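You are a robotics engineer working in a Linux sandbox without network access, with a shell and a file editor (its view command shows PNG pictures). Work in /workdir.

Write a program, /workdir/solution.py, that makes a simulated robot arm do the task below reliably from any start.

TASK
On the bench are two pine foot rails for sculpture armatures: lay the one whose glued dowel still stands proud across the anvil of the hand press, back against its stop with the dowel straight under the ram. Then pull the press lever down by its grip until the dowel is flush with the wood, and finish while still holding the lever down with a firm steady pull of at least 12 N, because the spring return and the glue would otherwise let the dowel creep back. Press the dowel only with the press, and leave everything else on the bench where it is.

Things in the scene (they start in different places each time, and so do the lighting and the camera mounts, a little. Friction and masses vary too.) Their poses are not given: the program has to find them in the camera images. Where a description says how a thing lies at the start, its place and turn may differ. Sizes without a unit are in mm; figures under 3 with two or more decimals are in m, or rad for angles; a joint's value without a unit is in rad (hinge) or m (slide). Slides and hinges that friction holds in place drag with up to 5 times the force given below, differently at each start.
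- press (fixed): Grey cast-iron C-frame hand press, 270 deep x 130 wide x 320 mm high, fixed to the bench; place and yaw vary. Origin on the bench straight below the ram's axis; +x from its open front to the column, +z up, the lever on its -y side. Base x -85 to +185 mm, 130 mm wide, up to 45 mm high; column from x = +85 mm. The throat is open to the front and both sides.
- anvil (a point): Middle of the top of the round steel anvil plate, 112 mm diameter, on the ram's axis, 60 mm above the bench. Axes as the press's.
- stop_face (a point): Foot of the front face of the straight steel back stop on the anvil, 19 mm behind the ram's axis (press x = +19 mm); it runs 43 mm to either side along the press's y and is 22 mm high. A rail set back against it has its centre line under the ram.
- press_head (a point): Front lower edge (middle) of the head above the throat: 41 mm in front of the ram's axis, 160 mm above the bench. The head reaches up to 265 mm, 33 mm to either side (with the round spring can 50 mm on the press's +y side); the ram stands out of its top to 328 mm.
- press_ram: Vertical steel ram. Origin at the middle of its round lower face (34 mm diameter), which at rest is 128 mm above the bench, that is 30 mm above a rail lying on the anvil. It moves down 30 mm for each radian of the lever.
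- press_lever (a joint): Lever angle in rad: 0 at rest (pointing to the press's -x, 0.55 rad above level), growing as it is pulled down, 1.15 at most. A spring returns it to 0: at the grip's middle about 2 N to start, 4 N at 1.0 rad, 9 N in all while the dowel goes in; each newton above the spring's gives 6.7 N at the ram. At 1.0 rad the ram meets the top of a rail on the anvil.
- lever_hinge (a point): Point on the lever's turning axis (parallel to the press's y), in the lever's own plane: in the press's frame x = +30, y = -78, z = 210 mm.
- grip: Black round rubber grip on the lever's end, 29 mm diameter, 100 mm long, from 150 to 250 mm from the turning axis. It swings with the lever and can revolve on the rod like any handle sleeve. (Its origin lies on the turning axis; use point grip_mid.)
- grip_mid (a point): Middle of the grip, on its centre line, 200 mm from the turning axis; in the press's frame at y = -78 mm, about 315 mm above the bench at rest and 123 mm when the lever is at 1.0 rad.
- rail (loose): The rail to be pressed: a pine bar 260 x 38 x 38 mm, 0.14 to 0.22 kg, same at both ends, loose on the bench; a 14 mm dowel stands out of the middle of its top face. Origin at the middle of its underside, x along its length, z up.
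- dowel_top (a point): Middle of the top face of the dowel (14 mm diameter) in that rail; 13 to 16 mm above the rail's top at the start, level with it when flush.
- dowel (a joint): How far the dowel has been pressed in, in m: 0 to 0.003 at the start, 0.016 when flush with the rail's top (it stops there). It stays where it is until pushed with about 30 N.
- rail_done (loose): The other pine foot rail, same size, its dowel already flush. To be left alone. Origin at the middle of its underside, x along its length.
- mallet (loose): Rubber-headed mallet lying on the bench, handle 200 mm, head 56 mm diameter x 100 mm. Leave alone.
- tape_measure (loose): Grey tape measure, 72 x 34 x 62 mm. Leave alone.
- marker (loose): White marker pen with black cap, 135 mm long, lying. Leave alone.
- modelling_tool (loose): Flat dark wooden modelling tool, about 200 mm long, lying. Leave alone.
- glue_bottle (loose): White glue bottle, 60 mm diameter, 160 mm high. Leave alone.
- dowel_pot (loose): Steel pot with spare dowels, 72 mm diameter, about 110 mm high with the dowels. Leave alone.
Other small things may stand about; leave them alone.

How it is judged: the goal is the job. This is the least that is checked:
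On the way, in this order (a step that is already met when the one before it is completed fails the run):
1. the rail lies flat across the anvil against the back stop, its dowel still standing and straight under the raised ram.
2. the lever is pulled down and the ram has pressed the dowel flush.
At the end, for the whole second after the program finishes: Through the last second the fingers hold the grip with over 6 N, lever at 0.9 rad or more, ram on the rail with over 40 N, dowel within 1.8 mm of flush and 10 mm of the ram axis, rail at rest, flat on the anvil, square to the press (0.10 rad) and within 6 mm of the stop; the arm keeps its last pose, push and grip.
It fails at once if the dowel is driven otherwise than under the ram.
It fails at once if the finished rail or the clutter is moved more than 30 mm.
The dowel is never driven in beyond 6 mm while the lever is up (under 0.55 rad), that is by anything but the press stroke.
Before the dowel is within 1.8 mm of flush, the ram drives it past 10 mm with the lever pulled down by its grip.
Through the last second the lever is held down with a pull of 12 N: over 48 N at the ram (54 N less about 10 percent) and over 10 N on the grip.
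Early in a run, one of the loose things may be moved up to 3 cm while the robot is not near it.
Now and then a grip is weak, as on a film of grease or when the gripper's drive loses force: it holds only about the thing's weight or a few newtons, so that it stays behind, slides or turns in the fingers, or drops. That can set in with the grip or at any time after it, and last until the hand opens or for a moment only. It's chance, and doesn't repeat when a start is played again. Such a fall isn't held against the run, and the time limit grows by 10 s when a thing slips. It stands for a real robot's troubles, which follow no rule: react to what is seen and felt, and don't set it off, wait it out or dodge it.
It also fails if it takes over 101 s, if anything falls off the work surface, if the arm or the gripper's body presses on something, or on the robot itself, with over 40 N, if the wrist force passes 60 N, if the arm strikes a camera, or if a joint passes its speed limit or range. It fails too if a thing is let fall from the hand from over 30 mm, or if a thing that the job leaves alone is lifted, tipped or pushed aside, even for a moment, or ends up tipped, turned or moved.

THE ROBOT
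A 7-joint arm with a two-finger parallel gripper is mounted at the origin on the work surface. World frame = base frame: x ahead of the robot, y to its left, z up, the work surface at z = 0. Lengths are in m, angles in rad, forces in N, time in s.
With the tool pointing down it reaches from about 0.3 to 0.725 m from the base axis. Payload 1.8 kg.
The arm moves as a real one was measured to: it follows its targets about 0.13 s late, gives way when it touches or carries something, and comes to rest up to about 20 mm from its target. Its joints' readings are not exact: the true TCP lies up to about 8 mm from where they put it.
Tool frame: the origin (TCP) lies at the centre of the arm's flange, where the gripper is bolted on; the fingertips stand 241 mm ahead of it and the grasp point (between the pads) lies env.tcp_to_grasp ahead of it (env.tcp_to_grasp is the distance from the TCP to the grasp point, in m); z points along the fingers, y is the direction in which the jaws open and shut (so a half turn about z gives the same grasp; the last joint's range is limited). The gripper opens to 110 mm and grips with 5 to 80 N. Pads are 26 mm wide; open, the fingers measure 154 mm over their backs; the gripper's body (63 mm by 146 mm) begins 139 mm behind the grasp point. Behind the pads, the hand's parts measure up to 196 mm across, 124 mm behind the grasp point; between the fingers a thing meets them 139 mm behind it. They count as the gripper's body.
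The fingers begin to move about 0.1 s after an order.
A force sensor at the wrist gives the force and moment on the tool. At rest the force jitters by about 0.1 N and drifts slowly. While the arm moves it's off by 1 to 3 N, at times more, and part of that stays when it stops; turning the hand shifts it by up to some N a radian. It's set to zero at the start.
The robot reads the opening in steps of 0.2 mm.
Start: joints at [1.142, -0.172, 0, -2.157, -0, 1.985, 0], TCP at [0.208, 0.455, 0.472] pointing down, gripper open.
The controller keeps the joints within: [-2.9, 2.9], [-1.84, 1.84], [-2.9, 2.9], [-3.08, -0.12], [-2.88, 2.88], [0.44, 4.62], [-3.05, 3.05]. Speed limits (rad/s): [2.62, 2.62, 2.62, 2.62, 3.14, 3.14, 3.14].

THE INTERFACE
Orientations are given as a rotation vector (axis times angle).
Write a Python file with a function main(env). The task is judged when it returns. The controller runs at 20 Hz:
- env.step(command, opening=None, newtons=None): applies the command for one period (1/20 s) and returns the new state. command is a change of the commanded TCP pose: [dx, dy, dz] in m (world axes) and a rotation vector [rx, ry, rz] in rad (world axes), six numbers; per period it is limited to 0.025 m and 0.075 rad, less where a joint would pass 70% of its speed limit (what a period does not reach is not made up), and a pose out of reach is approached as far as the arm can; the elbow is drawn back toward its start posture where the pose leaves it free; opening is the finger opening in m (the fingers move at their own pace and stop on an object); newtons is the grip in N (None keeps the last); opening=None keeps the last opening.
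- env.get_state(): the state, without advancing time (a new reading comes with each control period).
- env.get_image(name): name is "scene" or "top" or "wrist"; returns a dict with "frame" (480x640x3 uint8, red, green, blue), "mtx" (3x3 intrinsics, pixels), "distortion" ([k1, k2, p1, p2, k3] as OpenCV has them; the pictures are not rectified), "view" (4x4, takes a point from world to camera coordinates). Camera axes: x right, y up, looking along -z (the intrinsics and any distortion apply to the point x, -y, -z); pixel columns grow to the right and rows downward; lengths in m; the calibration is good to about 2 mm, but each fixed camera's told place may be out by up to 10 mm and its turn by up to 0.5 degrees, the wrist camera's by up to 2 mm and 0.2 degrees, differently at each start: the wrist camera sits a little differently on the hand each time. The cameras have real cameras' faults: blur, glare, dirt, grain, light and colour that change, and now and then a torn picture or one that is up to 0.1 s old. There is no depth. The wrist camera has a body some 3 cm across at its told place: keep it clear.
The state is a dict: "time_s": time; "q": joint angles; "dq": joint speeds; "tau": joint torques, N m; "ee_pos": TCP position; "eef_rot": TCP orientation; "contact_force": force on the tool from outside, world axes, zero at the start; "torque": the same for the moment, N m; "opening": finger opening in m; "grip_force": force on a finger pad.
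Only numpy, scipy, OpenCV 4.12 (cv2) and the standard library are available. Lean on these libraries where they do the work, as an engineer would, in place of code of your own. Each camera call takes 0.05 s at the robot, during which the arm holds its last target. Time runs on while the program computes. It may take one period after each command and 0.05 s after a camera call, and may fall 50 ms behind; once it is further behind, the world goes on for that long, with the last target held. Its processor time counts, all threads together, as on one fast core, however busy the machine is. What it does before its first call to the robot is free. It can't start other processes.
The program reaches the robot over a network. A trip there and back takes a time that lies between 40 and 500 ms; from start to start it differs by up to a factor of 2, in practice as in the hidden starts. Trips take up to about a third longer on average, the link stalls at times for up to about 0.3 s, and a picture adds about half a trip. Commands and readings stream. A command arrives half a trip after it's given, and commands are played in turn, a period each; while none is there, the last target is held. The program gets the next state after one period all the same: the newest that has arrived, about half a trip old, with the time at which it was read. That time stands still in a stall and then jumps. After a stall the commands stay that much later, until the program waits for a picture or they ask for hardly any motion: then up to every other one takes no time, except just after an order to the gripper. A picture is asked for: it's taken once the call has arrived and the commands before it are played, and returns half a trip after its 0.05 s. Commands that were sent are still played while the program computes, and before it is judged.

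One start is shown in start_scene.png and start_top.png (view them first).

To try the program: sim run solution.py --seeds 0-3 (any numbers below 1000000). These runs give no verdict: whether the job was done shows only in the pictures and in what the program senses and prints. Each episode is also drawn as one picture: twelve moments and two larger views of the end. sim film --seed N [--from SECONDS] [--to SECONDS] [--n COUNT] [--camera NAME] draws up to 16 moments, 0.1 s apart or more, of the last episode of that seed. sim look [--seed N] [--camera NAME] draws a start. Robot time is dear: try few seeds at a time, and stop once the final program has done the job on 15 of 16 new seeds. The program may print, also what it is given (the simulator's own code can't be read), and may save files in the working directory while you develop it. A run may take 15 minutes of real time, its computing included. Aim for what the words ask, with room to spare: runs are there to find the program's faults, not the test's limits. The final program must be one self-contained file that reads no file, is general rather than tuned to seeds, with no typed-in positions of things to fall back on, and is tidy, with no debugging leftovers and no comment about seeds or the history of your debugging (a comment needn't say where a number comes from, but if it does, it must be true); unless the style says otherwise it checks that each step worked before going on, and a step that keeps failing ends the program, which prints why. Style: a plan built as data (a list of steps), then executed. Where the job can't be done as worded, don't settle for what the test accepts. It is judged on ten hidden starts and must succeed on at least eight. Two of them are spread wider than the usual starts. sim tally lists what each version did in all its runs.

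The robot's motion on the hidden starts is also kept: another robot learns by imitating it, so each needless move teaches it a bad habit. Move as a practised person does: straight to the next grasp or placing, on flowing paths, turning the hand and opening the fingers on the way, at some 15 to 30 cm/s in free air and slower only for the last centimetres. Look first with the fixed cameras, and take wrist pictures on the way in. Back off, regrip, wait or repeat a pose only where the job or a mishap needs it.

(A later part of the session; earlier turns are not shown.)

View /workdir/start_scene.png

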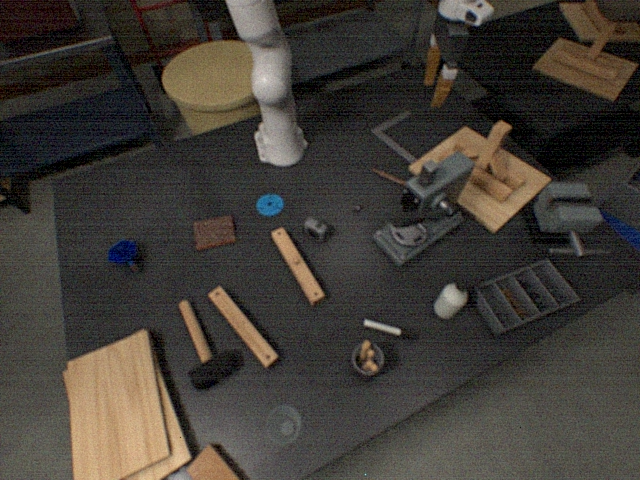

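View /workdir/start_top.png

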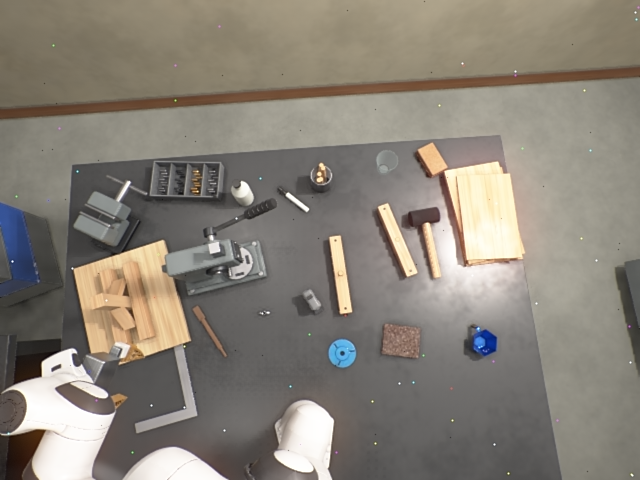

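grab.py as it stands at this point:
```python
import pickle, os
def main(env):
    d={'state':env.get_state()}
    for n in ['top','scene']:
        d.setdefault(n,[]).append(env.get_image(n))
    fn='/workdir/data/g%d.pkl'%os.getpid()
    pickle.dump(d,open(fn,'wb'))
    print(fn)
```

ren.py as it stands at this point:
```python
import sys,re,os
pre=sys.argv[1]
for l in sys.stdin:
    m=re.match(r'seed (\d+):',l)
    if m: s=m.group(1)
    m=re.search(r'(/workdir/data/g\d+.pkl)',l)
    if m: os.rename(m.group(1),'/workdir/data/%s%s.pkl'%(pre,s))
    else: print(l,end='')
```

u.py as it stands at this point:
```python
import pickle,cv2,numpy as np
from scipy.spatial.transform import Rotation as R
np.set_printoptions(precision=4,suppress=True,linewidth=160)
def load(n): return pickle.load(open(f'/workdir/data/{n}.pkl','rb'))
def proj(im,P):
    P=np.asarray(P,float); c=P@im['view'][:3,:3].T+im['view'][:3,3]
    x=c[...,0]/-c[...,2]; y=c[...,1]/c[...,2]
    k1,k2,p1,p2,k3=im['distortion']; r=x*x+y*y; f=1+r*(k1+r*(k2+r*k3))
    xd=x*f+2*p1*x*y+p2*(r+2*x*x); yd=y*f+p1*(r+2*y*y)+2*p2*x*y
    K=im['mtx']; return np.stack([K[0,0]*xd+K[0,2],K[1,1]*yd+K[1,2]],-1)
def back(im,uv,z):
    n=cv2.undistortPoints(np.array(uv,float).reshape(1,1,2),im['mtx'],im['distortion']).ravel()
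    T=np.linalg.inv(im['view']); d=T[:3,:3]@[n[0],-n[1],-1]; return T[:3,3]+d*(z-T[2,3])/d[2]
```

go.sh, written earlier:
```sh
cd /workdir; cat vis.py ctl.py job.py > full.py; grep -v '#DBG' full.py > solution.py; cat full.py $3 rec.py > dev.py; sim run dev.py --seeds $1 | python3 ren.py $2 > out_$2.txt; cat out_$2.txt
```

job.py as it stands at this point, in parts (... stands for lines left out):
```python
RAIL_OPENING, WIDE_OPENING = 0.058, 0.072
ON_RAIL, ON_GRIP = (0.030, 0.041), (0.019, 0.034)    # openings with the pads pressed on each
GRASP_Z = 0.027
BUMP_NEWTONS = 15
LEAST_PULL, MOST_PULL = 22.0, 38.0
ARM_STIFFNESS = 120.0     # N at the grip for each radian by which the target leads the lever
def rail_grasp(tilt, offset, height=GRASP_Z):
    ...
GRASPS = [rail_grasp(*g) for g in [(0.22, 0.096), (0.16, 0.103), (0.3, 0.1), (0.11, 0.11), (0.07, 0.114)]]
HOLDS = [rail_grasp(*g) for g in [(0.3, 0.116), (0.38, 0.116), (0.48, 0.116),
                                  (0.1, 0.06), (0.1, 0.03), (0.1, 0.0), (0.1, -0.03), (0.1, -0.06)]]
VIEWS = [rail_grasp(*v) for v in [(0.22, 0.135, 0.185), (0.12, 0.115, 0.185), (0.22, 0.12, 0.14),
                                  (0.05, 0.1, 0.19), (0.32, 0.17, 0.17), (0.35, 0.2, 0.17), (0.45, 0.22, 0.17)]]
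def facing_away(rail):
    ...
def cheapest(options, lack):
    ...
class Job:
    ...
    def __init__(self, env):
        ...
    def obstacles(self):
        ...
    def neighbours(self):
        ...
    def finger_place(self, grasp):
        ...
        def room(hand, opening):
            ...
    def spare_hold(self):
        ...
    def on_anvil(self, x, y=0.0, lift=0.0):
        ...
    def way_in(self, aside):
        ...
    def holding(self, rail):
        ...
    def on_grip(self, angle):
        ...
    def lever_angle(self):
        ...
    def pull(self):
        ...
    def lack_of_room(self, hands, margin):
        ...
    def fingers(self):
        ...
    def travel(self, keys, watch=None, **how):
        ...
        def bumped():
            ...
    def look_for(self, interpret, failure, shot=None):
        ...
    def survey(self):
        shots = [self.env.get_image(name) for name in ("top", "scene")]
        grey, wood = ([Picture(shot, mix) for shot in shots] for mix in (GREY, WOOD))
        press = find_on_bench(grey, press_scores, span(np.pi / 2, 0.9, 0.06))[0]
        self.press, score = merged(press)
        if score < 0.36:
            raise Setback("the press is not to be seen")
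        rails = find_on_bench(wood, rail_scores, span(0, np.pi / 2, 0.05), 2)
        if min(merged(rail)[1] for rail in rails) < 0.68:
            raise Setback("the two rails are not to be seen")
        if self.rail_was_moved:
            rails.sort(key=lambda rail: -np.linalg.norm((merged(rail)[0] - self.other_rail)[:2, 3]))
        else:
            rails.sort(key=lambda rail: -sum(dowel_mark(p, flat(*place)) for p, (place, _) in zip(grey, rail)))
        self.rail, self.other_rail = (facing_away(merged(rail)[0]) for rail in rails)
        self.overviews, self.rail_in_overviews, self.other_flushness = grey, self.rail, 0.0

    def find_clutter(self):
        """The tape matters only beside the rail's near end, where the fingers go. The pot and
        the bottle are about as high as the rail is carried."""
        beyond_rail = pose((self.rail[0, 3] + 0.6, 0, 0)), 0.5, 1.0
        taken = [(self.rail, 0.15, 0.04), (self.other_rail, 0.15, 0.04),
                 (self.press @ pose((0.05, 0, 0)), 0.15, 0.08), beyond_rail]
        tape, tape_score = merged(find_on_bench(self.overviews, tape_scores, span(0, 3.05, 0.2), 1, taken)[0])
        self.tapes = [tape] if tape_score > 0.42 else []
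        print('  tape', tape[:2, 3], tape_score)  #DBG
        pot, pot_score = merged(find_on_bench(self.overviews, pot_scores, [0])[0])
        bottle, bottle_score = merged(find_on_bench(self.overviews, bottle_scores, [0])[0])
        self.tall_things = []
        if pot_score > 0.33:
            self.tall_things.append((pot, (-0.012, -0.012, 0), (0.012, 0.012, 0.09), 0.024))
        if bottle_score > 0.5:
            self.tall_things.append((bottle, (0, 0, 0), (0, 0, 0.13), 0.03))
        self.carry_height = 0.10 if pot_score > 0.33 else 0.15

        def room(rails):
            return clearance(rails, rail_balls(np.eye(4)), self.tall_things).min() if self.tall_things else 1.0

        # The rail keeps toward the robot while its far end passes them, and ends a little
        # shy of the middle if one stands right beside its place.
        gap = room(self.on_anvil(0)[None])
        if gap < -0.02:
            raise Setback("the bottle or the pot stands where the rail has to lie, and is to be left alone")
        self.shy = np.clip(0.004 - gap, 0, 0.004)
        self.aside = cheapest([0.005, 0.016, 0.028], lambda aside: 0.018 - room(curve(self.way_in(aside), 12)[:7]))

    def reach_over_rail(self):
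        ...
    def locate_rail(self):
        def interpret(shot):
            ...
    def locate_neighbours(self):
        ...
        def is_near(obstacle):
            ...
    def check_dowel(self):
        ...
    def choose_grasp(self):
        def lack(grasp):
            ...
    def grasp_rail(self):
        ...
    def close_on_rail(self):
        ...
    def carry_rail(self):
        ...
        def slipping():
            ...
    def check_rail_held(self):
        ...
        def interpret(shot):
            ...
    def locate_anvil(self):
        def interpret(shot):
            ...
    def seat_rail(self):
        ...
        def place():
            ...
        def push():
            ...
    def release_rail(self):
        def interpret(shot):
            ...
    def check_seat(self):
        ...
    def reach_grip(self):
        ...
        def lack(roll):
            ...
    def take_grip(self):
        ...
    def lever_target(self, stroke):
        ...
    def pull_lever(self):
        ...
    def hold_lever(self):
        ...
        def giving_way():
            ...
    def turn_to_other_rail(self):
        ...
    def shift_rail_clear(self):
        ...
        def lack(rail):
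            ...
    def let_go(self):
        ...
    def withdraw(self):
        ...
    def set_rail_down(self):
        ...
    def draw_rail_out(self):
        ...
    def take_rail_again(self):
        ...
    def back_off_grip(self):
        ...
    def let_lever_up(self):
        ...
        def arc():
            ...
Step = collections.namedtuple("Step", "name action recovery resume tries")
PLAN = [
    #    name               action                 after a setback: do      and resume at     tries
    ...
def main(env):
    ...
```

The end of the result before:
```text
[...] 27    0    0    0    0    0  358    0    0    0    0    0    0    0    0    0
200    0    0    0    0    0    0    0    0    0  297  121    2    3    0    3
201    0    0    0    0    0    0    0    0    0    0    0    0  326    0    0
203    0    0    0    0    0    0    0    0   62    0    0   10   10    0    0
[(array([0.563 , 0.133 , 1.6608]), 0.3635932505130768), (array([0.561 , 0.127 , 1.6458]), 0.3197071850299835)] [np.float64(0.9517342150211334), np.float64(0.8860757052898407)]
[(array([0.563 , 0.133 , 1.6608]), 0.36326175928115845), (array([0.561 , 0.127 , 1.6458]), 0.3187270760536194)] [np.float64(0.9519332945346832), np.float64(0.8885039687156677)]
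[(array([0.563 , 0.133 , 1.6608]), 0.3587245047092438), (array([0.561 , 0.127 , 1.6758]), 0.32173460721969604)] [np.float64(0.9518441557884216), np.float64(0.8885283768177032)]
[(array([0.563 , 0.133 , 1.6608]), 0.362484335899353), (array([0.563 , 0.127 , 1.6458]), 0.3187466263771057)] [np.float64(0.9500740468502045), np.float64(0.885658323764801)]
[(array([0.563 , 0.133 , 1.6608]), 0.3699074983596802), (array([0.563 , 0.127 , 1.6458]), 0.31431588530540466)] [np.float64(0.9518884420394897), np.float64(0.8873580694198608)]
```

```bash
cd /workdir && sim run grab.py --seeds 300-331 | python3 ren.py s | tail -1; cat > t7.py <<'E'
from u import load
from full import *
from multiprocessing import Pool
np.set_printoptions(precision=3,suppress=True,linewidth=200)
def f(n):
    d=load(n)
    shots=[d['top'][0],d['scene'][0]] if n[0]=='s' else [[p[1] for p in d['pics'] if p[0]==c][0] for c in ('top','scene')]
    G=[Picture(x,GREY) for x in shots]
    rails=find_on_bench([Picture(x,WOOD) for x in shots],rail_scores,span(0,np.pi/2,.05),3)
    rs=[merged(r)[1] for r in rails]; rails=rails[:2]
    dm=lambda rail: sum(dowel_mark(p, flat(*place)) for p, (place, _) in zip(G, rail))
    rails.sort(key=lambda r:-dm(r))
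    P=find_on_bench(G,press_scores,span(np.pi/2,.9,.06))[0]; pr,ps=merged(P)
    p2=merged(find_on_bench(G,press_scores,span(np.pi/2,.9,.06),1,[(pr,.06,.06)])[0])[1]
    R=[facing_away(merged(r)[0]) for r in rails]
    tk=[(r,.15,.04) for r in R]+[(pr@pose((.05,0,0)),.15,.08),(pose((R[0][0,3]+.6,0,0)),.5,1)]
    tp,ts=merged(find_on_bench(G,tape_scores,span(0,3.05,.2),1,tk)[0])
    pot,qs=merged(find_on_bench(G,pot_scores,[0])[0]); bo,bs=merged(find_on_bench(G,bottle_scores,[0])[0])
    gap=clearance((pr@flat(0,0,-np.pi/2,.06))[None],rail_balls(np.eye(4)),[(bo,(0,0,0),(0,0,.13),.03)])[0]
    o='%5s press %.2f/%.2f yaw %.2f rails %.2f %.2f/%.2f mark %.1f tape %.2f pot %.2f bottle %.2f gap %.0f'%(n,ps,p2,yaw_of(pr),*rs,dm(rails[0])/dm(rails[1]),ts,qs,bs,gap*1e3)
    im=shots[0]['frame'][:,:,::-1].copy()
    for T,E,c in ((pr,PRESS_OUTLINE[::2],(0,255,0)),(R[0],RAIL_FACES[0][0],(0,0,255)),(R[1],RAIL_FACES[0][0],(255,0,0)),(tp,TAPE_OUTLINE[::3],(0,255,255)),(pot,POT_RIM[::4],(255,0,255)),(bo,BOTTLE_OUTLINE[::2],(255,255,0))):
        for u in G[0].project(apply(T,E[:,:3])): cv2.circle(im,tuple(np.int32(u)),1,c,-1)
    c=G[0].project(np.array([.55,-.05,0])).astype(int)
    im=cv2.copyMakeBorder(im,200,200,200,200,0)[c[1]+90:c[1]+290,c[0]+45:c[0]+355].copy(); cv2.putText(im,n,(3,14),0,.5,(0,255,255),1)
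    return o,im
if __name__=='__main__':
    r=Pool(4).map(f,['s%d'%s for s in range(300,332)]+['i202','i201','h104','h105']+['s%d'%s for s in range(48)])
    for o,_ in r: print(o)
    ims=[i for _,i in r][:36]
    cv2.imwrite('z.png',np.vstack([np.hstack(ims[i:i+6]) for i in range(0,len(ims),6)]))
E
python3 t7.py
```

View /workdir/z.png

```text
32 run
 s300 press 0.59/0.20 yaw 1.45 rails 0.97 0.97/0.59 mark 1.9 tape 0.56 pot 0.53 bottle 0.76 gap 94
 s301 press 0.55/0.19 yaw 1.78 rails 0.97 0.95/0.56 mark 2.2 tape 0.73 pot 0.52 bottle 0.83 gap 155
 s302 press 0.52/0.19 yaw 1.60 rails 0.96 0.81/0.51 mark 3.7 tape 0.80 pot 0.55 bottle 0.57 gap 14
 s303 press 0.58/0.25 yaw 1.44 rails 0.96 0.96/0.59 mark 1.1 tape 0.63 pot 0.61 bottle 0.25 gap -48
 s304 press 0.55/0.24 yaw 1.63 rails 0.98 0.97/0.59 mark 4.5 tape 0.77 pot 0.59 bottle 0.60 gap 129
 s305 press 0.67/0.21 yaw 1.60 rails 0.97 0.98/0.57 mark 7.5 tape 0.84 pot 0.61 bottle 0.91 gap 124
 s306 press 0.51/0.18 yaw 1.75 rails 0.97 0.98/0.59 mark 1.2 tape 0.80 pot 0.51 bottle 0.31 gap 30
 s307 press 0.55/0.20 yaw 1.78 rails 0.96 0.94/0.59 mark 3.9 tape 0.73 pot 0.53 bottle 0.82 gap 94
 s308 press 0.51/0.18 yaw 1.57 rails 0.97 0.97/0.53 mark 5.6 tape 0.76 pot 0.62 bottle 0.41 gap 205
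 s309 press 0.51/0.26 yaw 1.64 rails 0.98 0.95/0.57 mark 2.7 tape 0.61 pot 0.60 bottle 0.90 gap 136
 s310 press 0.54/0.18 yaw 1.67 rails 0.97 0.95/0.56 mark 3.1 tape 0.76 pot 0.58 bottle 0.88 gap 78
 s311 press 0.61/0.17 yaw 1.69 rails 0.96 0.97/0.58 mark 2.5 tape 0.68 pot 0.66 bottle 0.88 gap 135
 s312 press 0.62/0.21 yaw 1.33 rails 0.94 0.86/0.56 mark 5.4 tape 0.49 pot 0.49 bottle 0.87 gap 84
 s313 press 0.65/0.22 yaw 1.53 rails 0.93 0.94/0.55 mark 3.2 tape 0.80 pot 0.59 bottle 0.90 gap 48
 s314 press 0.59/0.19 yaw 1.62 rails 0.93 0.89/0.61 mark 1.2 tape 0.81 pot 0.53 bottle 0.28 gap 3
 s315 press 0.61/0.24 yaw 1.69 rails 0.97 0.96/0.54 mark 3.6 tape 0.82 pot 0.68 bottle 0.84 gap 84
 s316 press 0.52/0.24 yaw 1.58 rails 0.98 0.97/0.56 mark 1.9 tape 0.80 pot 0.60 bottle 0.66 gap 7
 s317 press 0.47/0.25 yaw 1.72 rails 0.97 0.95/0.66 mark 3.3 tape 0.77 pot 0.53 bottle 0.43 gap -10
 s318 press 0.48/0.19 yaw 1.37 rails 0.97 0.98/0.59 mark 3.7 tape 0.81 pot 0.56 bottle 0.46 gap 272
 s319 press 0.53/0.19 yaw 1.46 rails 0.96 0.85/0.52 mark 4.0 tape 0.77 pot 0.51 bottle 0.75 gap 58
 s320 press 0.53/0.25 yaw 1.64 rails 0.97 0.97/0.58 mark 3.0 tape 0.81 pot 0.63 bottle 0.53 gap 46
 s321 press 0.62/0.28 yaw 1.68 rails 0.96 0.97/0.57 mark 3.4 tape 0.82 pot 0.60 bottle 0.88 gap 118
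 s322 press 0.54/0.21 yaw 1.45 rails 0.94 0.94/0.56 mark 3.5 tape 0.66 pot 0.49 bottle 0.54 gap 42
 s323 press 0.55/0.25 yaw 1.69 rails 0.97 0.91/0.47 mark 3.7 tape 0.80 pot 0.63 bottle 0.75 gap -15
 s324 press 0.64/0.19 yaw 1.47 rails 0.96 0.97/0.57 mark 2.4 tape 0.76 pot 0.63 bottle 0.82 gap 111
 s325 press 0.61/0.23 yaw 1.65 rails 0.96 0.97/0.57 mark 2.6 tape 0.79 pot 0.58 bottle 0.87 gap 168
 s326 press 0.60/0.24 yaw 1.79 rails 0.96 0.97/0.56 mark 1.9 tape 0.80 pot 0.61 bottle 0.80 gap 135
 s327 press 0.63/0.23 yaw 1.38 rails 0.96 0.96/0.58 mark 3.0 tape 0.75 pot 0.61 bottle 0.80 gap 136
 s328 press 0.63/0.20 yaw 1.66 rails 0.96 0.97/0.56 mark 2.3 tape 0.81 pot 0.54 bottle 0.90 gap 166
 s329 press 0.44/0.23 yaw 1.83 rails 0.98 0.98/0.62 mark 2.0 tape 0.75 pot 0.60 bottle 0.66 gap 100
 s330 press 0.62/0.23 yaw 1.46 rails 0.98 0.96/0.57 mark 3.1 tape 0.76 pot 0.51 bottle 0.85 gap 80
 s331 press 0.66/0.27 yaw 1.46 rails 0.96 0.96/0.57 mark 2.7 tape 0.81 pot 0.68 bottle 0.51 gap 216
 i202 press 0.34/0.17 yaw 1.65 rails 0.95 0.89/0.52 mark 2.1 tape 0.63 pot 0.39 bottle 0.44 gap 46
 i201 press 0.65/0.18 yaw 1.62 rails 0.97 0.98/0.56 mark 2.9 tape 0.81 pot 0.57 bottle 0.87 gap 84
 h104 press 0.61/0.20 yaw 1.40 rails 0.98 0.97/0.51 mark 2.0 tape 0.84 pot 0.61 bottle 0.83 gap 34
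 h105 press 0.47/0.25 yaw 1.56 rails 0.95 0.95/0.57 mark 3.6 tape 0.79 pot 0.70 bottle 0.49 gap 35
   s0 press 0.43/0.19 yaw 1.34 rails 0.95 0.87/0.59 mark 6.2 tape 0.57 pot 0.39 bottle 0.58 gap 183
   s1 press 0.56/0.22 yaw 1.80 rails 0.97 0.98/0.58 mark 1.4 tape 0.61 pot 0.49 bottle 0.70 gap 23
   s2 press 0.55/0.20 yaw 1.38 rails 0.94 0.90/0.59 mark 1.6 tape 0.57 pot 0.53 bottle 0.56 gap 192
   s3 press 0.55/0.24 yaw 1.60 rails 0.95 0.96/0.62 mark 2.6 tape 0.70 pot 0.53 bottle 0.53 gap 177
   s4 press 0.60/0.21 yaw 1.36 rails 0.89 0.85/0.56 mark 6.4 tape 0.68 pot 0.51 bottle 0.89 gap 154
   s5 press 0.54/0.22 yaw 1.45 rails 0.95 0.94/0.56 mark 3.0 tape 0.66 pot 0.49 bottle 0.55 gap 157
   s6 press 0.48/0.15 yaw 1.51 rails 0.95 0.95/0.59 mark 2.1 tape 0.46 pot 0.41 bottle 0.81 gap 193
   s7 press 0.62/0.23 yaw 1.41 rails 0.97 0.97/0.57 mark 3.6 tape 0.79 pot 0.66 bottle 0.65 gap 133
   s8 press 0.63/0.17 yaw 1.71 rails 0.97 0.93/0.49 mark 4.5 tape 0.84 pot 0.63 bottle 0.89 gap 65
   s9 press 0.48/0.22 yaw 1.72 rails 0.92 0.92/0.59 mark 6.2 tape 0.73 pot 0.57 bottle 0.47 gap 95
  s10 press 0.54/0.22 yaw 1.39 rails 0.98 0.97/0.58 mark 2.2 tape 0.61 pot 0.47 bottle 0.73 gap 54
  s11 press 0.47/0.20 yaw 1.35 rails 0.91 0.92/0.55 mark 3.2 tape 0.78 pot 0.51 bottle 0.65 gap 54
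  s12 press 0.66/0.20 yaw 1.41 rails 0.97 0.98/0.56 mark 5.5 tape 0.79 pot 0.62 bottle 0.86 gap 73
  s13 press 0.49/0.13 yaw 1.45 rails 0.96 0.96/0.60 mark 2.3 tape 0.75 pot 0.61 bottle 0.49 gap 285
  s14 press 0.50/0.21 yaw 1.76 rails 0.92 0.92/0.55 mark 3.0 tape 0.77 pot 0.57 bottle 0.82 gap 165
  s15 press 0.67/0.18 yaw 1.33 rails 0.95 0.96/0.57 mark 3.0 tape 0.80 pot 0.64 bottle 0.89 gap 107
  s16 press 0.52/0.22 yaw 1.49 rails 0.95 0.97/0.54 mark 2.9 tape 0.78 pot 0.61 bottle 0.74 gap 18
  s17 press 0.52/0.25 yaw 1.51 rails 0.97 0.97/0.61 mark 3.2 tape 0.77 pot 0.55 bottle 0.59 gap 47
  s18 press 0.54/0.22 yaw 1.37 rails 0.93 0.94/0.59 mark 8.3 tape 0.63 pot 0.50 bottle 0.92 gap 189
  s19 press 0.64/0.18 yaw 1.36 rails 0.97 0.97/0.56 mark 6.1 tape 0.65 pot 0.60 bottle 0.75 gap 5
  s20 press 0.67/0.22 yaw 1.59 rails 0.94 0.96/0.42 mark 4.8 tape 0.75 pot 0.55 bottle 0.88 gap 150
  s21 press 0.55/0.18 yaw 1.36 rails 0.96 0.96/0.55 mark 2.4 tape 0.63 pot 0.63 bottle 0.45 gap 38
  s22 press 0.60/0.21 yaw 1.63 rails 0.98 0.98/0.59 mark 2.4 tape 0.68 pot 0.66 bottle 0.52 gap 111
  s23 press 0.59/0.27 yaw 1.38 rails 0.94 0.94/0.57 mark 3.9 tape 0.80 pot 0.70 bottle 0.86 gap 105
  s24 press 0.58/0.20 yaw 1.57 rails 0.98 0.95/0.59 mark 1.2 tape 0.82 pot 0.64 bottle 0.53 gap 150
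  s25 press 0.55/0.17 yaw 1.50 rails 0.95 0.91/0.56 mark 1.8 tape 0.76 pot 0.50 bottle 0.83 gap 156
  s26 press 0.60/0.24 yaw 1.68 rails 0.96 0.98/0.60 mark 4.0 tape 0.64 pot 0.56 bottle 0.91 gap 103
  s27 press 0.67/0.26 yaw 1.47 rails 0.97 0.94/0.64 mark 4.4 tape 0.79 pot 0.69 bottle 0.79 gap 158
  s28 press 0.64/0.21 yaw 1.34 rails 0.98 0.98/0.57 mark 3.6 tape 0.81 pot 0.69 bottle 0.83 gap 148
  s29 press 0.55/0.17 yaw 1.46 rails 0.97 0.96/0.57 mark 3.1 tape 0.84 pot 0.59 bottle 0.45 gap 120
  s30 press 0.68/0.26 yaw 1.62 rails 0.97 0.98/0.55 mark 4.6 tape 0.84 pot 0.63 bottle 0.88 gap 91
  s31 press 0.62/0.21 yaw 1.56 rails 0.95 0.96/0.55 mark 3.1 tape 0.70 pot 0.60 bottle 0.87 gap 161
  s32 press 0.57/0.26 yaw 1.48 rails 0.97 0.97/0.61 mark 3.4 tape 0.78 pot 0.65 bottle 0.51 gap 111
  s33 press 0.60/0.20 yaw 1.45 rails 0.97 0.95/0.59 mark 4.9 tape 0.54 pot 0.48 bottle 0.79 gap 141
  s34 press 0.47/0.20 yaw 1.66 rails 0.90 0.95/0.51 mark 2.4 tape 0.73 pot 0.58 bottle 0.82 gap 37
  s35 press 0.58/0.23 yaw 1.79 rails 0.85 0.84/0.59 mark 6.2 tape 0.66 pot 0.62 bottle 0.75 gap 81
  s36 press 0.63/0.23 yaw 1.52 rails 0.97 0.94/0.56 mark 3.1 tape 0.73 pot 0.66 bottle 0.82 gap 154
  s37 press 0.52/0.19 yaw 1.69 rails 0.98 0.97/0.57 mark 4.0 tape 0.79 pot 0.56 bottle 0.52 gap 150
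  s38 press 0.70/0.22 yaw 1.63 rails 0.96 0.97/0.57 mark 2.9 tape 0.70 pot 0.63 bottle 0.89 gap 201
  s39 press 0.59/0.22 yaw 1.47 rails 0.97 0.96/0.55 mark 2.5 tape 0.78 pot 0.72 bottle 0.89 gap 112
  s40 press 0.59/0.23 yaw 1.36 rails 0.97 0.97/0.60 mark 2.5 tape 0.79 pot 0.55 bottle 0.28 gap -44
  s41 press 0.54/0.26 yaw 1.73 rails 0.96 0.96/0.57 mark 2.4 tape 0.83 pot 0.49 bottle 0.72 gap 71
  s42 press 0.59/0.24 yaw 1.67 rails 0.96 0.97/0.56 mark 3.1 tape 0.80 pot 0.51 bottle 0.86 gap 100
  s43 press 0.63/0.23 yaw 1.74 rails 0.97 0.92/0.60 mark 1.3 tape 0.61 pot 0.62 bottle 0.81 gap 234
  s44 press 0.47/0.17 yaw 1.80 rails 0.97 0.96/0.56 mark 2.1 tape 0.78 pot 0.60 bottle 0.46 gap 16
  s45 press 0.44/0.12 yaw 1.72 rails 0.90 0.90/0.55 mark 2.1 tape 0.58 pot 0.45 bottle 0.71 gap 102
  s46 press 0.49/0.24 yaw 1.66 rails 0.97 0.98/0.59 mark 1.9 tape 0.54 pot 0.15 bottle 0.88 gap 67
  s47 press 0.53/0.27 yaw 1.38 rails 0.97 0.98/0.40 mark 2.1 tape 0.83 pot 0.68 bottle 0.34 gap 34
```

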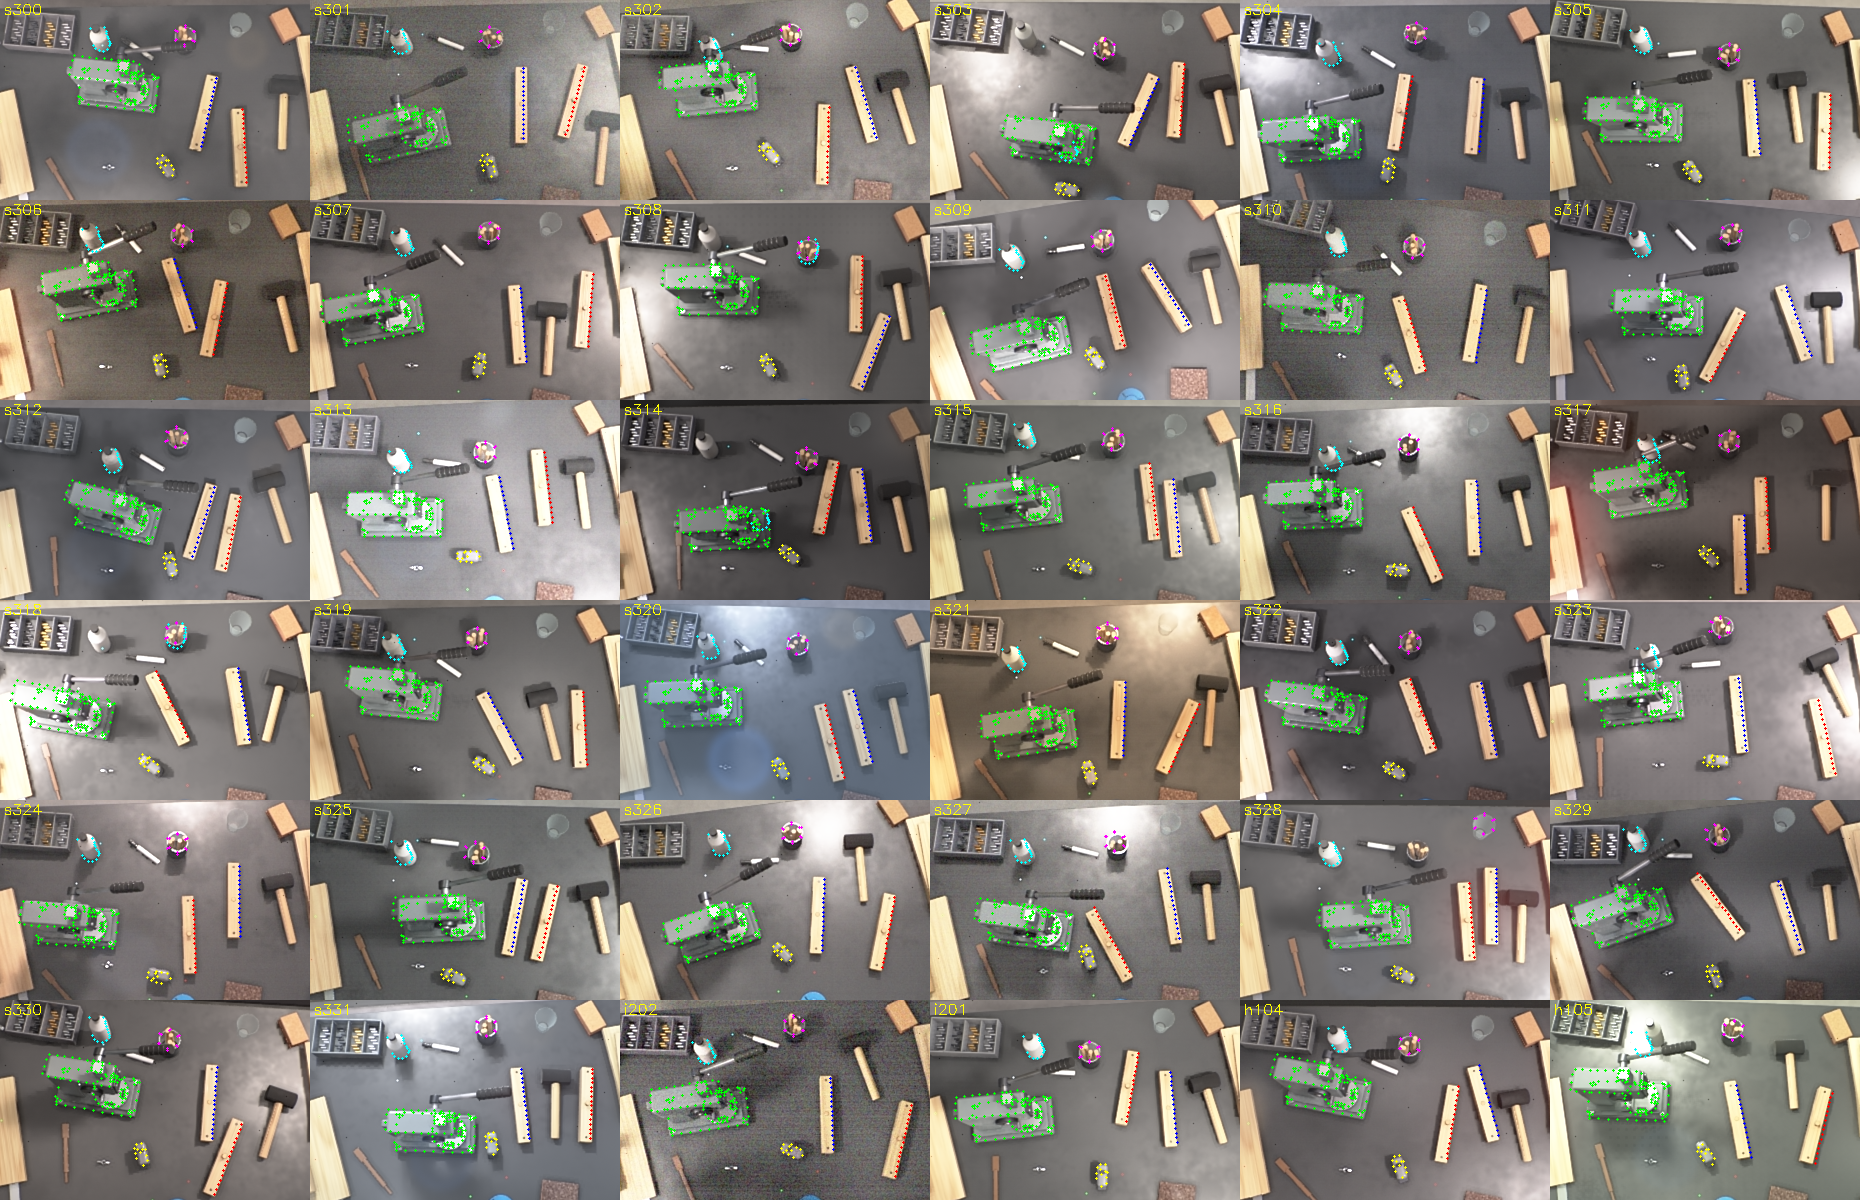

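```bash
cd /workdir && cat > t8.py <<'E'
from u import load
from full import *
from multiprocessing import Pool
np.set_printoptions(precision=2,suppress=True,linewidth=200)
def f(n):
    d=load(n)
    shots=[d['top'][0],d['scene'][0]] if n[0]=='s' else [[p[1] for p in d['pics'] if p[0]==c][0] for c in ('top','scene')]
    G=[Picture(x,GREY) for x in shots]
    R=[merged(r)[0] for r in find_on_bench([Picture(x,WOOD) for x in shots],rail_scores,span(0,np.pi/2,.05),2)]
    pr,ps=merged(find_on_bench(G,press_scores,span(np.pi/2,.9,.06))[0])
    tk=[(r,.15,.04) for r in R]+[(pr@pose((.05,0,0)),.15,.08)]
    pots=[merged(p) for p in find_on_bench(G,pot_scores,[0],2,tk)]
    B=find_on_bench(G,bottle_scores,[0],1,tk+[(p,.045,.045) for p,s in pots if s>.33])[0]; bo,bs=merged(B)
    gap=clearance((pr@flat(0,0,-np.pi/2,.06))[None],rail_balls(np.eye(4)),[(bo,(0,0,0),(0,0,.13),.03)])[0]
    return '%5s pot %s %.2f  %s %.2f  bottle %s %.2f (%.2f %.2f) gap %.0f'%(n,pots[0][0][:2,3],pots[0][1],pots[1][0][:2,3],pots[1][1],bo[:2,3],bs,B[0][1],B[1][1],gap*1e3), pots[1][1]>.33 or bs<.6 or pots[0][1]<.4
if __name__=='__main__':
    for o,k in Pool(4).map(f,['s%d'%s for s in range(300,332)]+['i202','i201','h104','h105']+['s%d'%s for s in range(48)]):
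        if k: print(o)
E
python3 t8.py
```

```text
 s300 pot [ 0.79 -0.15] 0.53  [ 0.84 -0.35] 0.48  bottle [0.8  0.14] 0.76 (0.78 0.75) gap 94
 s301 pot [ 0.79 -0.13] 0.52  [ 0.85 -0.34] 0.39  bottle [0.79 0.18] 0.83 (0.71 0.94) gap 155
 s302 pot [ 0.79 -0.12] 0.55  [ 0.84 -0.34] 0.52  bottle [0.76 0.16] 0.57 (0.39 0.76) gap 14
 s303 pot [ 0.74 -0.12] 0.61  [0.82 0.27] 0.11  bottle [ 0.85 -0.36] 0.55 (0.62 0.49) gap 406
 s304 pot [ 0.8  -0.12] 0.59  [ 0.84 -0.34] 0.48  bottle [0.74 0.18] 0.60 (0.49 0.72) gap 129
 s305 pot [ 0.73 -0.12] 0.61  [ 0.84 -0.34] 0.63  bottle [0.78 0.18] 0.91 (0.90 0.91) gap 124
 s306 pot [ 0.79 -0.15] 0.51  [0.84 0.27] 0.13  bottle [0.79 0.16] 0.31 (0.45 0.17) gap 30
 s307 pot [ 0.8  -0.13] 0.53  [ 0.84 -0.34] 0.51  bottle [0.77 0.17] 0.82 (0.76 0.88) gap 94
 s308 pot [ 0.74 -0.16] 0.62  [0.86 0.26] 0.14  bottle [0.32 0.4 ] 0.38 (0.38 0.37) gap 297
 s309 pot [ 0.76 -0.14] 0.60  [ 0.85 -0.34] 0.50  bottle [0.76 0.17] 0.90 (0.94 0.85) gap 136
 s310 pot [ 0.75 -0.09] 0.58  [ 0.84 -0.35] 0.52  bottle [0.75 0.18] 0.88 (0.94 0.81) gap 78
 s312 pot [ 0.79 -0.12] 0.49  [ 0.83 -0.34] 0.51  bottle [0.72 0.1 ] 0.87 (0.90 0.84) gap 84
 s314 pot [ 0.71 -0.16] 0.53  [0.86 0.32] 0.12  bottle [0.77 0.18] 0.48 (0.75 0.21) gap 158
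 s315 pot [ 0.78 -0.14] 0.68  [ 0.84 -0.35] 0.57  bottle [0.81 0.16] 0.84 (0.74 0.93) gap 84
 s317 pot [ 0.78 -0.13] 0.53  [0.85 0.26] 0.16  bottle [0.76 0.15] 0.43 (0.49 0.38) gap -10
 s318 pot [ 0.79 -0.13] 0.56  [0.81 0.27] 0.15  bottle [0.79 0.14] 0.50 (0.84 0.15) gap 98
 s319 pot [ 0.78 -0.1 ] 0.51  [ 0.83 -0.34] 0.59  bottle [0.77 0.19] 0.75 (0.72 0.78) gap 58
 s320 pot [ 0.77 -0.12] 0.63  [0.86 0.36] 0.15  bottle [0.76 0.19] 0.53 (0.24 0.82) gap 46
 s322 pot [ 0.77 -0.1 ] 0.49  [0.86 0.31] 0.15  bottle [0.74 0.15] 0.54 (0.77 0.32) gap 42
 s324 pot [ 0.77 -0.13] 0.63  [ 0.84 -0.34] 0.43  bottle [0.77 0.18] 0.82 (0.77 0.87) gap 111
 s325 pot [ 0.73 -0.08] 0.58  [ 0.84 -0.34] 0.58  bottle [0.74 0.17] 0.87 (0.81 0.93) gap 168
 s328 pot [ 0.83 -0.34] 0.54  [ 0.74 -0.12] 0.49  bottle [0.73 0.17] 0.90 (0.91 0.89) gap 166
 s329 pot [ 0.8  -0.11] 0.60  [ 0.84 -0.34] 0.52  bottle [0.82 0.17] 0.66 (0.68 0.65) gap 100
 s330 pot [ 0.78 -0.08] 0.51  [ 0.85 -0.34] 0.52  bottle [0.81 0.16] 0.85 (0.77 0.93) gap 80
 s331 pot [ 0.82 -0.14] 0.68  [0.82 0.37] 0.14  bottle [0.79 0.17] 0.51 (0.26 0.76) gap 216
 i202 pot [ 0.82 -0.13] 0.39  [0.86 0.26] 0.15  bottle [0.76 0.18] 0.44 (0.63 0.25) gap 46
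 i201 pot [ 0.74 -0.08] 0.57  [ 0.84 -0.34] 0.57  bottle [0.78 0.12] 0.87 (0.94 0.79) gap 84
 h104 pot [ 0.76 -0.09] 0.61  [ 0.84 -0.34] 0.54  bottle [0.79 0.15] 0.83 (0.81 0.84) gap 34
 h105 pot [ 0.81 -0.14] 0.70  [0.81 0.38] 0.15  bottle [0.77 0.18] 0.49 (0.45 0.53) gap 35
   s0 pot [ 0.76 -0.09] 0.39  [ 0.84 -0.34] 0.38  bottle [0.81 0.17] 0.58 (0.80 0.36) gap 183
   s2 pot [ 0.79 -0.11] 0.53  [0.86 0.27] 0.16  bottle [0.74 0.13] 0.56 (0.76 0.36) gap 192
   s3 pot [ 0.73 -0.17] 0.53  [0.86 0.31] 0.13  bottle [0.8  0.17] 0.53 (0.34 0.73) gap 177
   s4 pot [ 0.72 -0.11] 0.51  [ 0.83 -0.34] 0.53  bottle [0.79 0.13] 0.89 (0.91 0.87) gap 154
   s5 pot [ 0.8  -0.16] 0.49  [ 0.84 -0.35] 0.36  bottle [0.81 0.12] 0.55 (0.91 0.19) gap 157
   s6 pot [ 0.76 -0.11] 0.41  [ 0.84 -0.34] 0.39  bottle [0.79 0.19] 0.81 (0.82 0.79) gap 193
   s8 pot [ 0.75 -0.11] 0.63  [ 0.85 -0.35] 0.63  bottle [0.79 0.17] 0.89 (0.92 0.85) gap 65
   s9 pot [ 0.77 -0.18] 0.57  [0.84 0.27] 0.16  bottle [0.77 0.16] 0.47 (0.80 0.14) gap 95
  s11 pot [ 0.77 -0.16] 0.51  [ 0.83 -0.35] 0.52  bottle [0.75 0.14] 0.65 (0.57 0.72) gap 54
  s13 pot [ 0.78 -0.15] 0.61  [0.86 0.26] 0.14  bottle [ 0.85 -0.35] 0.45 (0.49 0.41) gap 499
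  s15 pot [ 0.8  -0.11] 0.64  [ 0.84 -0.34] 0.51  bottle [0.73 0.18] 0.89 (0.84 0.93) gap 107
  s16 pot [ 0.78 -0.13] 0.61  [ 0.84 -0.34] 0.48  bottle [0.75 0.18] 0.74 (0.60 0.88) gap 18
  s17 pot [ 0.74 -0.12] 0.55  [ 0.84 -0.34] 0.45  bottle [0.78 0.17] 0.59 (0.75 0.43) gap 47
  s19 pot [ 0.81 -0.09] 0.60  [ 0.84 -0.34] 0.56  bottle [0.78 0.11] 0.75 (0.60 0.90) gap 5
  s21 pot [ 0.8  -0.08] 0.63  [ 0.85 -0.34] 0.51  bottle [0.73 0.16] 0.45 (0.39 0.51) gap 38
  s22 pot [ 0.84 -0.1 ] 0.66  [ 0.84 -0.34] 0.49  bottle [0.76 0.17] 0.52 (0.24 0.80) gap 111
  s24 pot [ 0.79 -0.09] 0.64  [0.86 0.37] 0.15  bottle [0.77 0.2 ] 0.53 (0.67 0.39) gap 150
  s25 pot [ 0.73 -0.15] 0.50  [ 0.84 -0.35] 0.37  bottle [0.75 0.14] 0.83 (0.76 0.91) gap 156
  s26 pot [ 0.75 -0.13] 0.56  [ 0.84 -0.34] 0.48  bottle [0.76 0.16] 0.91 (0.95 0.87) gap 103
  s29 pot [ 0.82 -0.07] 0.59  [ 0.79 -0.03] 0.21  bottle [0.82 0.17] 0.45 (0.39 0.51) gap 120
  s30 pot [ 0.76 -0.09] 0.63  [ 0.84 -0.35] 0.61  bottle [0.72 0.15] 0.88 (0.81 0.94) gap 91
  s32 pot [ 0.78 -0.09] 0.65  [0.83 0.29] 0.13  bottle [0.75 0.16] 0.51 (0.78 0.23) gap 111
  s33 pot [ 0.76 -0.15] 0.48  [ 0.84 -0.35] 0.50  bottle [0.8  0.18] 0.79 (0.85 0.74) gap 141
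  s35 pot [ 0.75 -0.15] 0.62  [ 0.84 -0.35] 0.55  bottle [0.76 0.11] 0.75 (0.64 0.85) gap 81
  s37 pot [ 0.8  -0.09] 0.56  [0.86 0.26] 0.16  bottle [0.79 0.13] 0.52 (0.93 0.11) gap 150
  s40 pot [ 0.74 -0.11] 0.55  [ 0.84 -0.34] 0.46  bottle [0.65 0.35] 0.44 (0.44 0.44) gap 151
  s44 pot [ 0.75 -0.16] 0.60  [0.82 0.26] 0.17  bottle [0.74 0.16] 0.46 (0.43 0.48) gap 16
  s46 pot [0.81 0.37] 0.15  [ 0.8  -0.14] 0.39  bottle [0.76 0.16] 0.88 (0.86 0.90) gap 67
  s47 pot [ 0.82 -0.1 ] 0.68  [0.81 0.3 ] 0.11  bottle [0.78 0.19] 0.34 (0.28 0.40) gap 34
```

```bash
cd /workdir && python3 - <<'E'
j=open('job.py').read()
j=j.replace("if score < 0.36:","if score < 0.26:")
a=j.index("        beyond_rail = pose(")
b=j.index("        def room(rails):")
j=j[:a]+'''        def find(scores, least, yaws=(0,), count=1, also_taken=()):
            taken = [(self.rail, 0.15, 0.04), (self.other_rail, 0.15, 0.04),
                     (self.press @ pose((0.05, 0, 0)), 0.15, 0.08), *also_taken]
            found = map(merged, find_on_bench(self.overviews, scores, yaws, count, taken))
            return [place for place, score in found if score > least]

        beyond_rail = pose((self.rail[0, 3] + 0.6, 0, 0)), 0.5, 1.0
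        self.tapes = find(tape_scores, 0.42, span(0, 3.05, 0.2), also_taken=[beyond_rail])
        pots = find(pot_scores, 0.3, count=2)    # another round vessel may look like the pot
        bottles = find(bottle_scores, 0.3, also_taken=[(pot, 0.045, 0.045) for pot in pots])
        self.tall_things = ([(pot, (-0.012, -0.012, 0), (0.012, 0.012, 0.09), 0.024) for pot in pots]
                            + [(bottle, (0, 0, 0), (0, 0, 0.13), 0.03) for bottle in bottles])
        self.carry_height = 0.10 if pots else 0.15

'''+j[b:]
j=j.replace('''        self.shy = np.clip(0.004 - gap, 0, 0.004)
''','''        self.shy = np.clip(0.004 - gap, 0, 0.004)
        print('  gap', gap, len(pots), len(bottles), len(self.tapes))  #DBG
''')
open('job.py','w').write(j)
E
bash go.sh 202,327,323 j; sim tally | tail -2
```

```text
seed 202: ran (24.2 s, 0.54 s of it while the program computed)
  peaks (forces smoothed over 0.04 s; joint_speed as a share of its limit): {'wrist_N': 23.33, 'joint_speed': 0.5}
  printed:
    0.0 survey
    0.0 find clutter
      gap 0.04647101136948078 1 1 1
    0.0 reach rail
    5.7 locate rail
        the rail is not where it was seen 0.97
      rail [-0.0197  0.0071  0.0033] -0.00823692614121862
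    6.0 locate others
    6.0 check dowel
      flushness 0.17309673
    6.0 choose grasp
      grasp [0] 0.40405548804398295 0.005
      finger room 0.1314724583598174
    6.0 grasp rail
      grasp err [-0.004   0.0012 -0.0048] [-0.0099  0.0273  0.0024] [ 0.5959 -0.3128 -0.1836]
    8.2 carry rail
      minload 0.20209699430004419
    11.5 check hold
      held [-0.0993 -0.0005  0.0293] [ 0.0016  0.0029 -0.0017] [ 0.     -0.0023  0.0248]
        the rail has slipped in the fingers 0.99
    11.9 locate anvil
        the anvil is not to be seen 0.99
      anvil [ 0.0083 -0.0036  0.0023] [ 0.     -0.      0.0128]
    11.9 seat rail
      at [-0.0012 -0.0111  0.0037] [ 0.6965  0.2258 -1.7752] -0.11411189466458008
      seat [-0.0009  0.0005  0.0048] [ 0.2482 -0.3076 -1.5319] 1.5113838344608754 [-0.2953 -0.027  -0.2225] [-0.0001  0.0003  0.0004]
    14.0 release rail
        the rail is not to be seen on the anvil 0.96
      placed [-0.0003  0.0002 -0.0002] -0.0070293668205823525
    14.8 check seat
    Rail seated: dowel 0.3 mm from the ram's axis, 0.007 rad off square.
    14.8 reach grip
      grip err 0 [ 0.0012 -0.0119  0.002 ] [-0.0155  0.008   0.0037] [ 0.4645 -0.2831 -0.2857]
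    18.4 take grip
    19.0 pull lever
      pulls 6.714143168049754 1.2202408615892057
    21.8 hold lever
    Dowel flush; holding the lever at 1.01 rad with 23 N.
seed 327: ran (23.53 s, 0.7 s of it while the program computed)
  peaks (forces smoothed over 0.04 s; joint_speed as a share of its limit): {'wrist_N': 25.01, 'joint_speed': 0.39}
  printed:
    0.0 survey
    0.0 find clutter
      gap 0.1353092626267592 2 1 1
    0.0 reach rail
    4.6 locate rail
        the rail is not where it was seen 0.96
      rail [-0.0109 -0.0149  0.    ] -0.00856621218824976
    5.0 locate others
    5.0 check dowel
      flushness 0.06210387
    5.0 choose grasp
      grasp [0] 0.1624187736500259 0.005
      finger room 0.06006562889741404
    5.0 grasp rail
      grasp err [-0.0004  0.0002 -0.0048] [-0.0001  0.0047  0.0019] [ 0.696   0.3582 -0.6201]
    7.3 carry rail
      minload 0.2528512216071294
    9.7 check hold
      held [-0.0965  0.0011  0.031 ] [-0.0005 -0.0008 -0.0001] [-0.      0.0029  0.0032]
        the rail has slipped in the fingers 0.99
    10.2 locate anvil
        the anvil is not to be seen 0.99
      anvil [ 0.0056 -0.0056  0.0026] [ 0.     -0.      0.0071]
    10.2 seat rail
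      at [-0.0026 -0.0183  0.0035] [ 1.7868  0.2447 -2.0783] -0.06431536771538664
      seat [-0.0012  0.0003 -0.0013] [ 0.5011 -1.2103 -0.4268] 2.2662659995339154 [-0.4856 -0.0176 -0.1929] [ 0.0073  0.0048 -0.0063]
    12.8 release rail
        the rail is not to be seen on the anvil 0.94
      placed [-0.0012 -0.0003 -0.0024] -0.013311385855462727
    13.7 check seat
    Rail seated: dowel 1.2 mm from the ram's axis, 0.013 rad off square.
    13.7 reach grip
      grip err 0 [-0.0063 -0.0096 -0.0059] [ 0.0169  0.0233 -0.0033] [ 2.3098 -1.5466 -0.1283]
    17.5 take grip
    18.2 pull lever
      pulls 6.36588002696335 1.2213541514170916
    21.1 hold lever
    Dowel flush; holding the lever at 1.00 rad with 24 N.
seed 323: ran (32.64 s, 0.92 s of it while the program computed)
  peaks (forces smoothed over 0.04 s; joint_speed as a share of its limit): {'wrist_N': 22.72, 'joint_speed': 0.52}
  printed:
    0.0 survey
    0.0 find clutter
      gap -0.015166767857014894 1 1 1
    0.0 reach rail
    5.7 locate rail
        the rail is not where it was seen 0.99
      rail [0.0188 0.0146 0.0031] -0.0028479676818733996
    6.0 locate others
    6.0 check dowel
      flushness 0.16126402
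    6.0 choose grasp
      grasp [0] 0.4215981425831901 0.028
      finger room 0.18974320710001089
    6.0 grasp rail
      grasp err [ 0.0009  0.0013 -0.0058] [-0.0054 -0.0017  0.0008] [ 0.5003 -0.6855 -0.2766]
    8.6 carry rail
    Setback at 'carry rail': the fingers have lost their hold on the rail.
    11.5 reach rail
    12.4 locate rail
        the rail is not where it was seen 0.98
      rail [-0.0025  0.0004 -0.0023] 0.0010655456890445423
    12.9 locate others
    12.9 check dowel
      flushness 0.16795868
    12.9 choose grasp
      grasp [0] 0.4220866101685882 0.028
      finger room 0.18973197417053644
    12.9 grasp rail
      grasp err [-0.002  -0.0039 -0.0048] [ 0.0066 -0.0013  0.003 ] [ 0.5614 -0.0926 -0.1296]
    15.3 carry rail
      minload 0.2591180229359036
    18.5 check hold
      held [-0.0954  0.001   0.0315] [-0.0014 -0.0007 -0.    ] [-0.     -0.0023  0.0026]
        the rail has slipped in the fingers 1.0
    18.8 locate anvil
        the anvil is not to be seen 0.99
      anvil [ 0.0036 -0.0074  0.0014] [ 0.   -0.   -0.01]
    18.8 seat rail
      at [-0.003  -0.0126  0.0028] [ 0.2925 -0.6259 -2.0715] 0.1161522934677064
      seat [-0.0006  0.001   0.0006] [ 0.1728 -1.7614 -1.0287] 1.7942963556129297 [-0.394   0.0272 -0.0892] [-0.0022 -0.0026 -0.002 ]
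    21.8 release rail
        the rail is not to be seen on the anvil 1.0
      placed [-0.0053  0.0006 -0.001 ] -0.008327792941106412
    22.7 check seat
    Rail seated: dowel 5.3 mm from the ram's axis, 0.008 rad off square.
    22.7 reach grip
      grip err 0 [ 0.0033 -0.0103 -0.0067] [-0.0056  0.0134 -0.0037] [ 0.5948 -1.0744  0.669 ]
    26.2 take grip
    26.8 pull lever
      pulls 5.884259493415254 1.2436347174310662
    30.4 hold lever
    Dowel flush; holding the lever at 1.05 rad with 21 N.
seed 202 drawn, picture: /workdir/pics/film_109_202.png
seed 323 drawn, picture: /workdir/pics/film_109_323.png
seed 327 drawn, picture: /workdir/pics/film_109_327.png
3 run
version 15, dev.py: 3 runs, on seeds 202,323,327; peak wrist force 25 N, highest fall 0 mm, largest shift of a thing to be left alone 9 mm
The program as it stands hasn't run.
```

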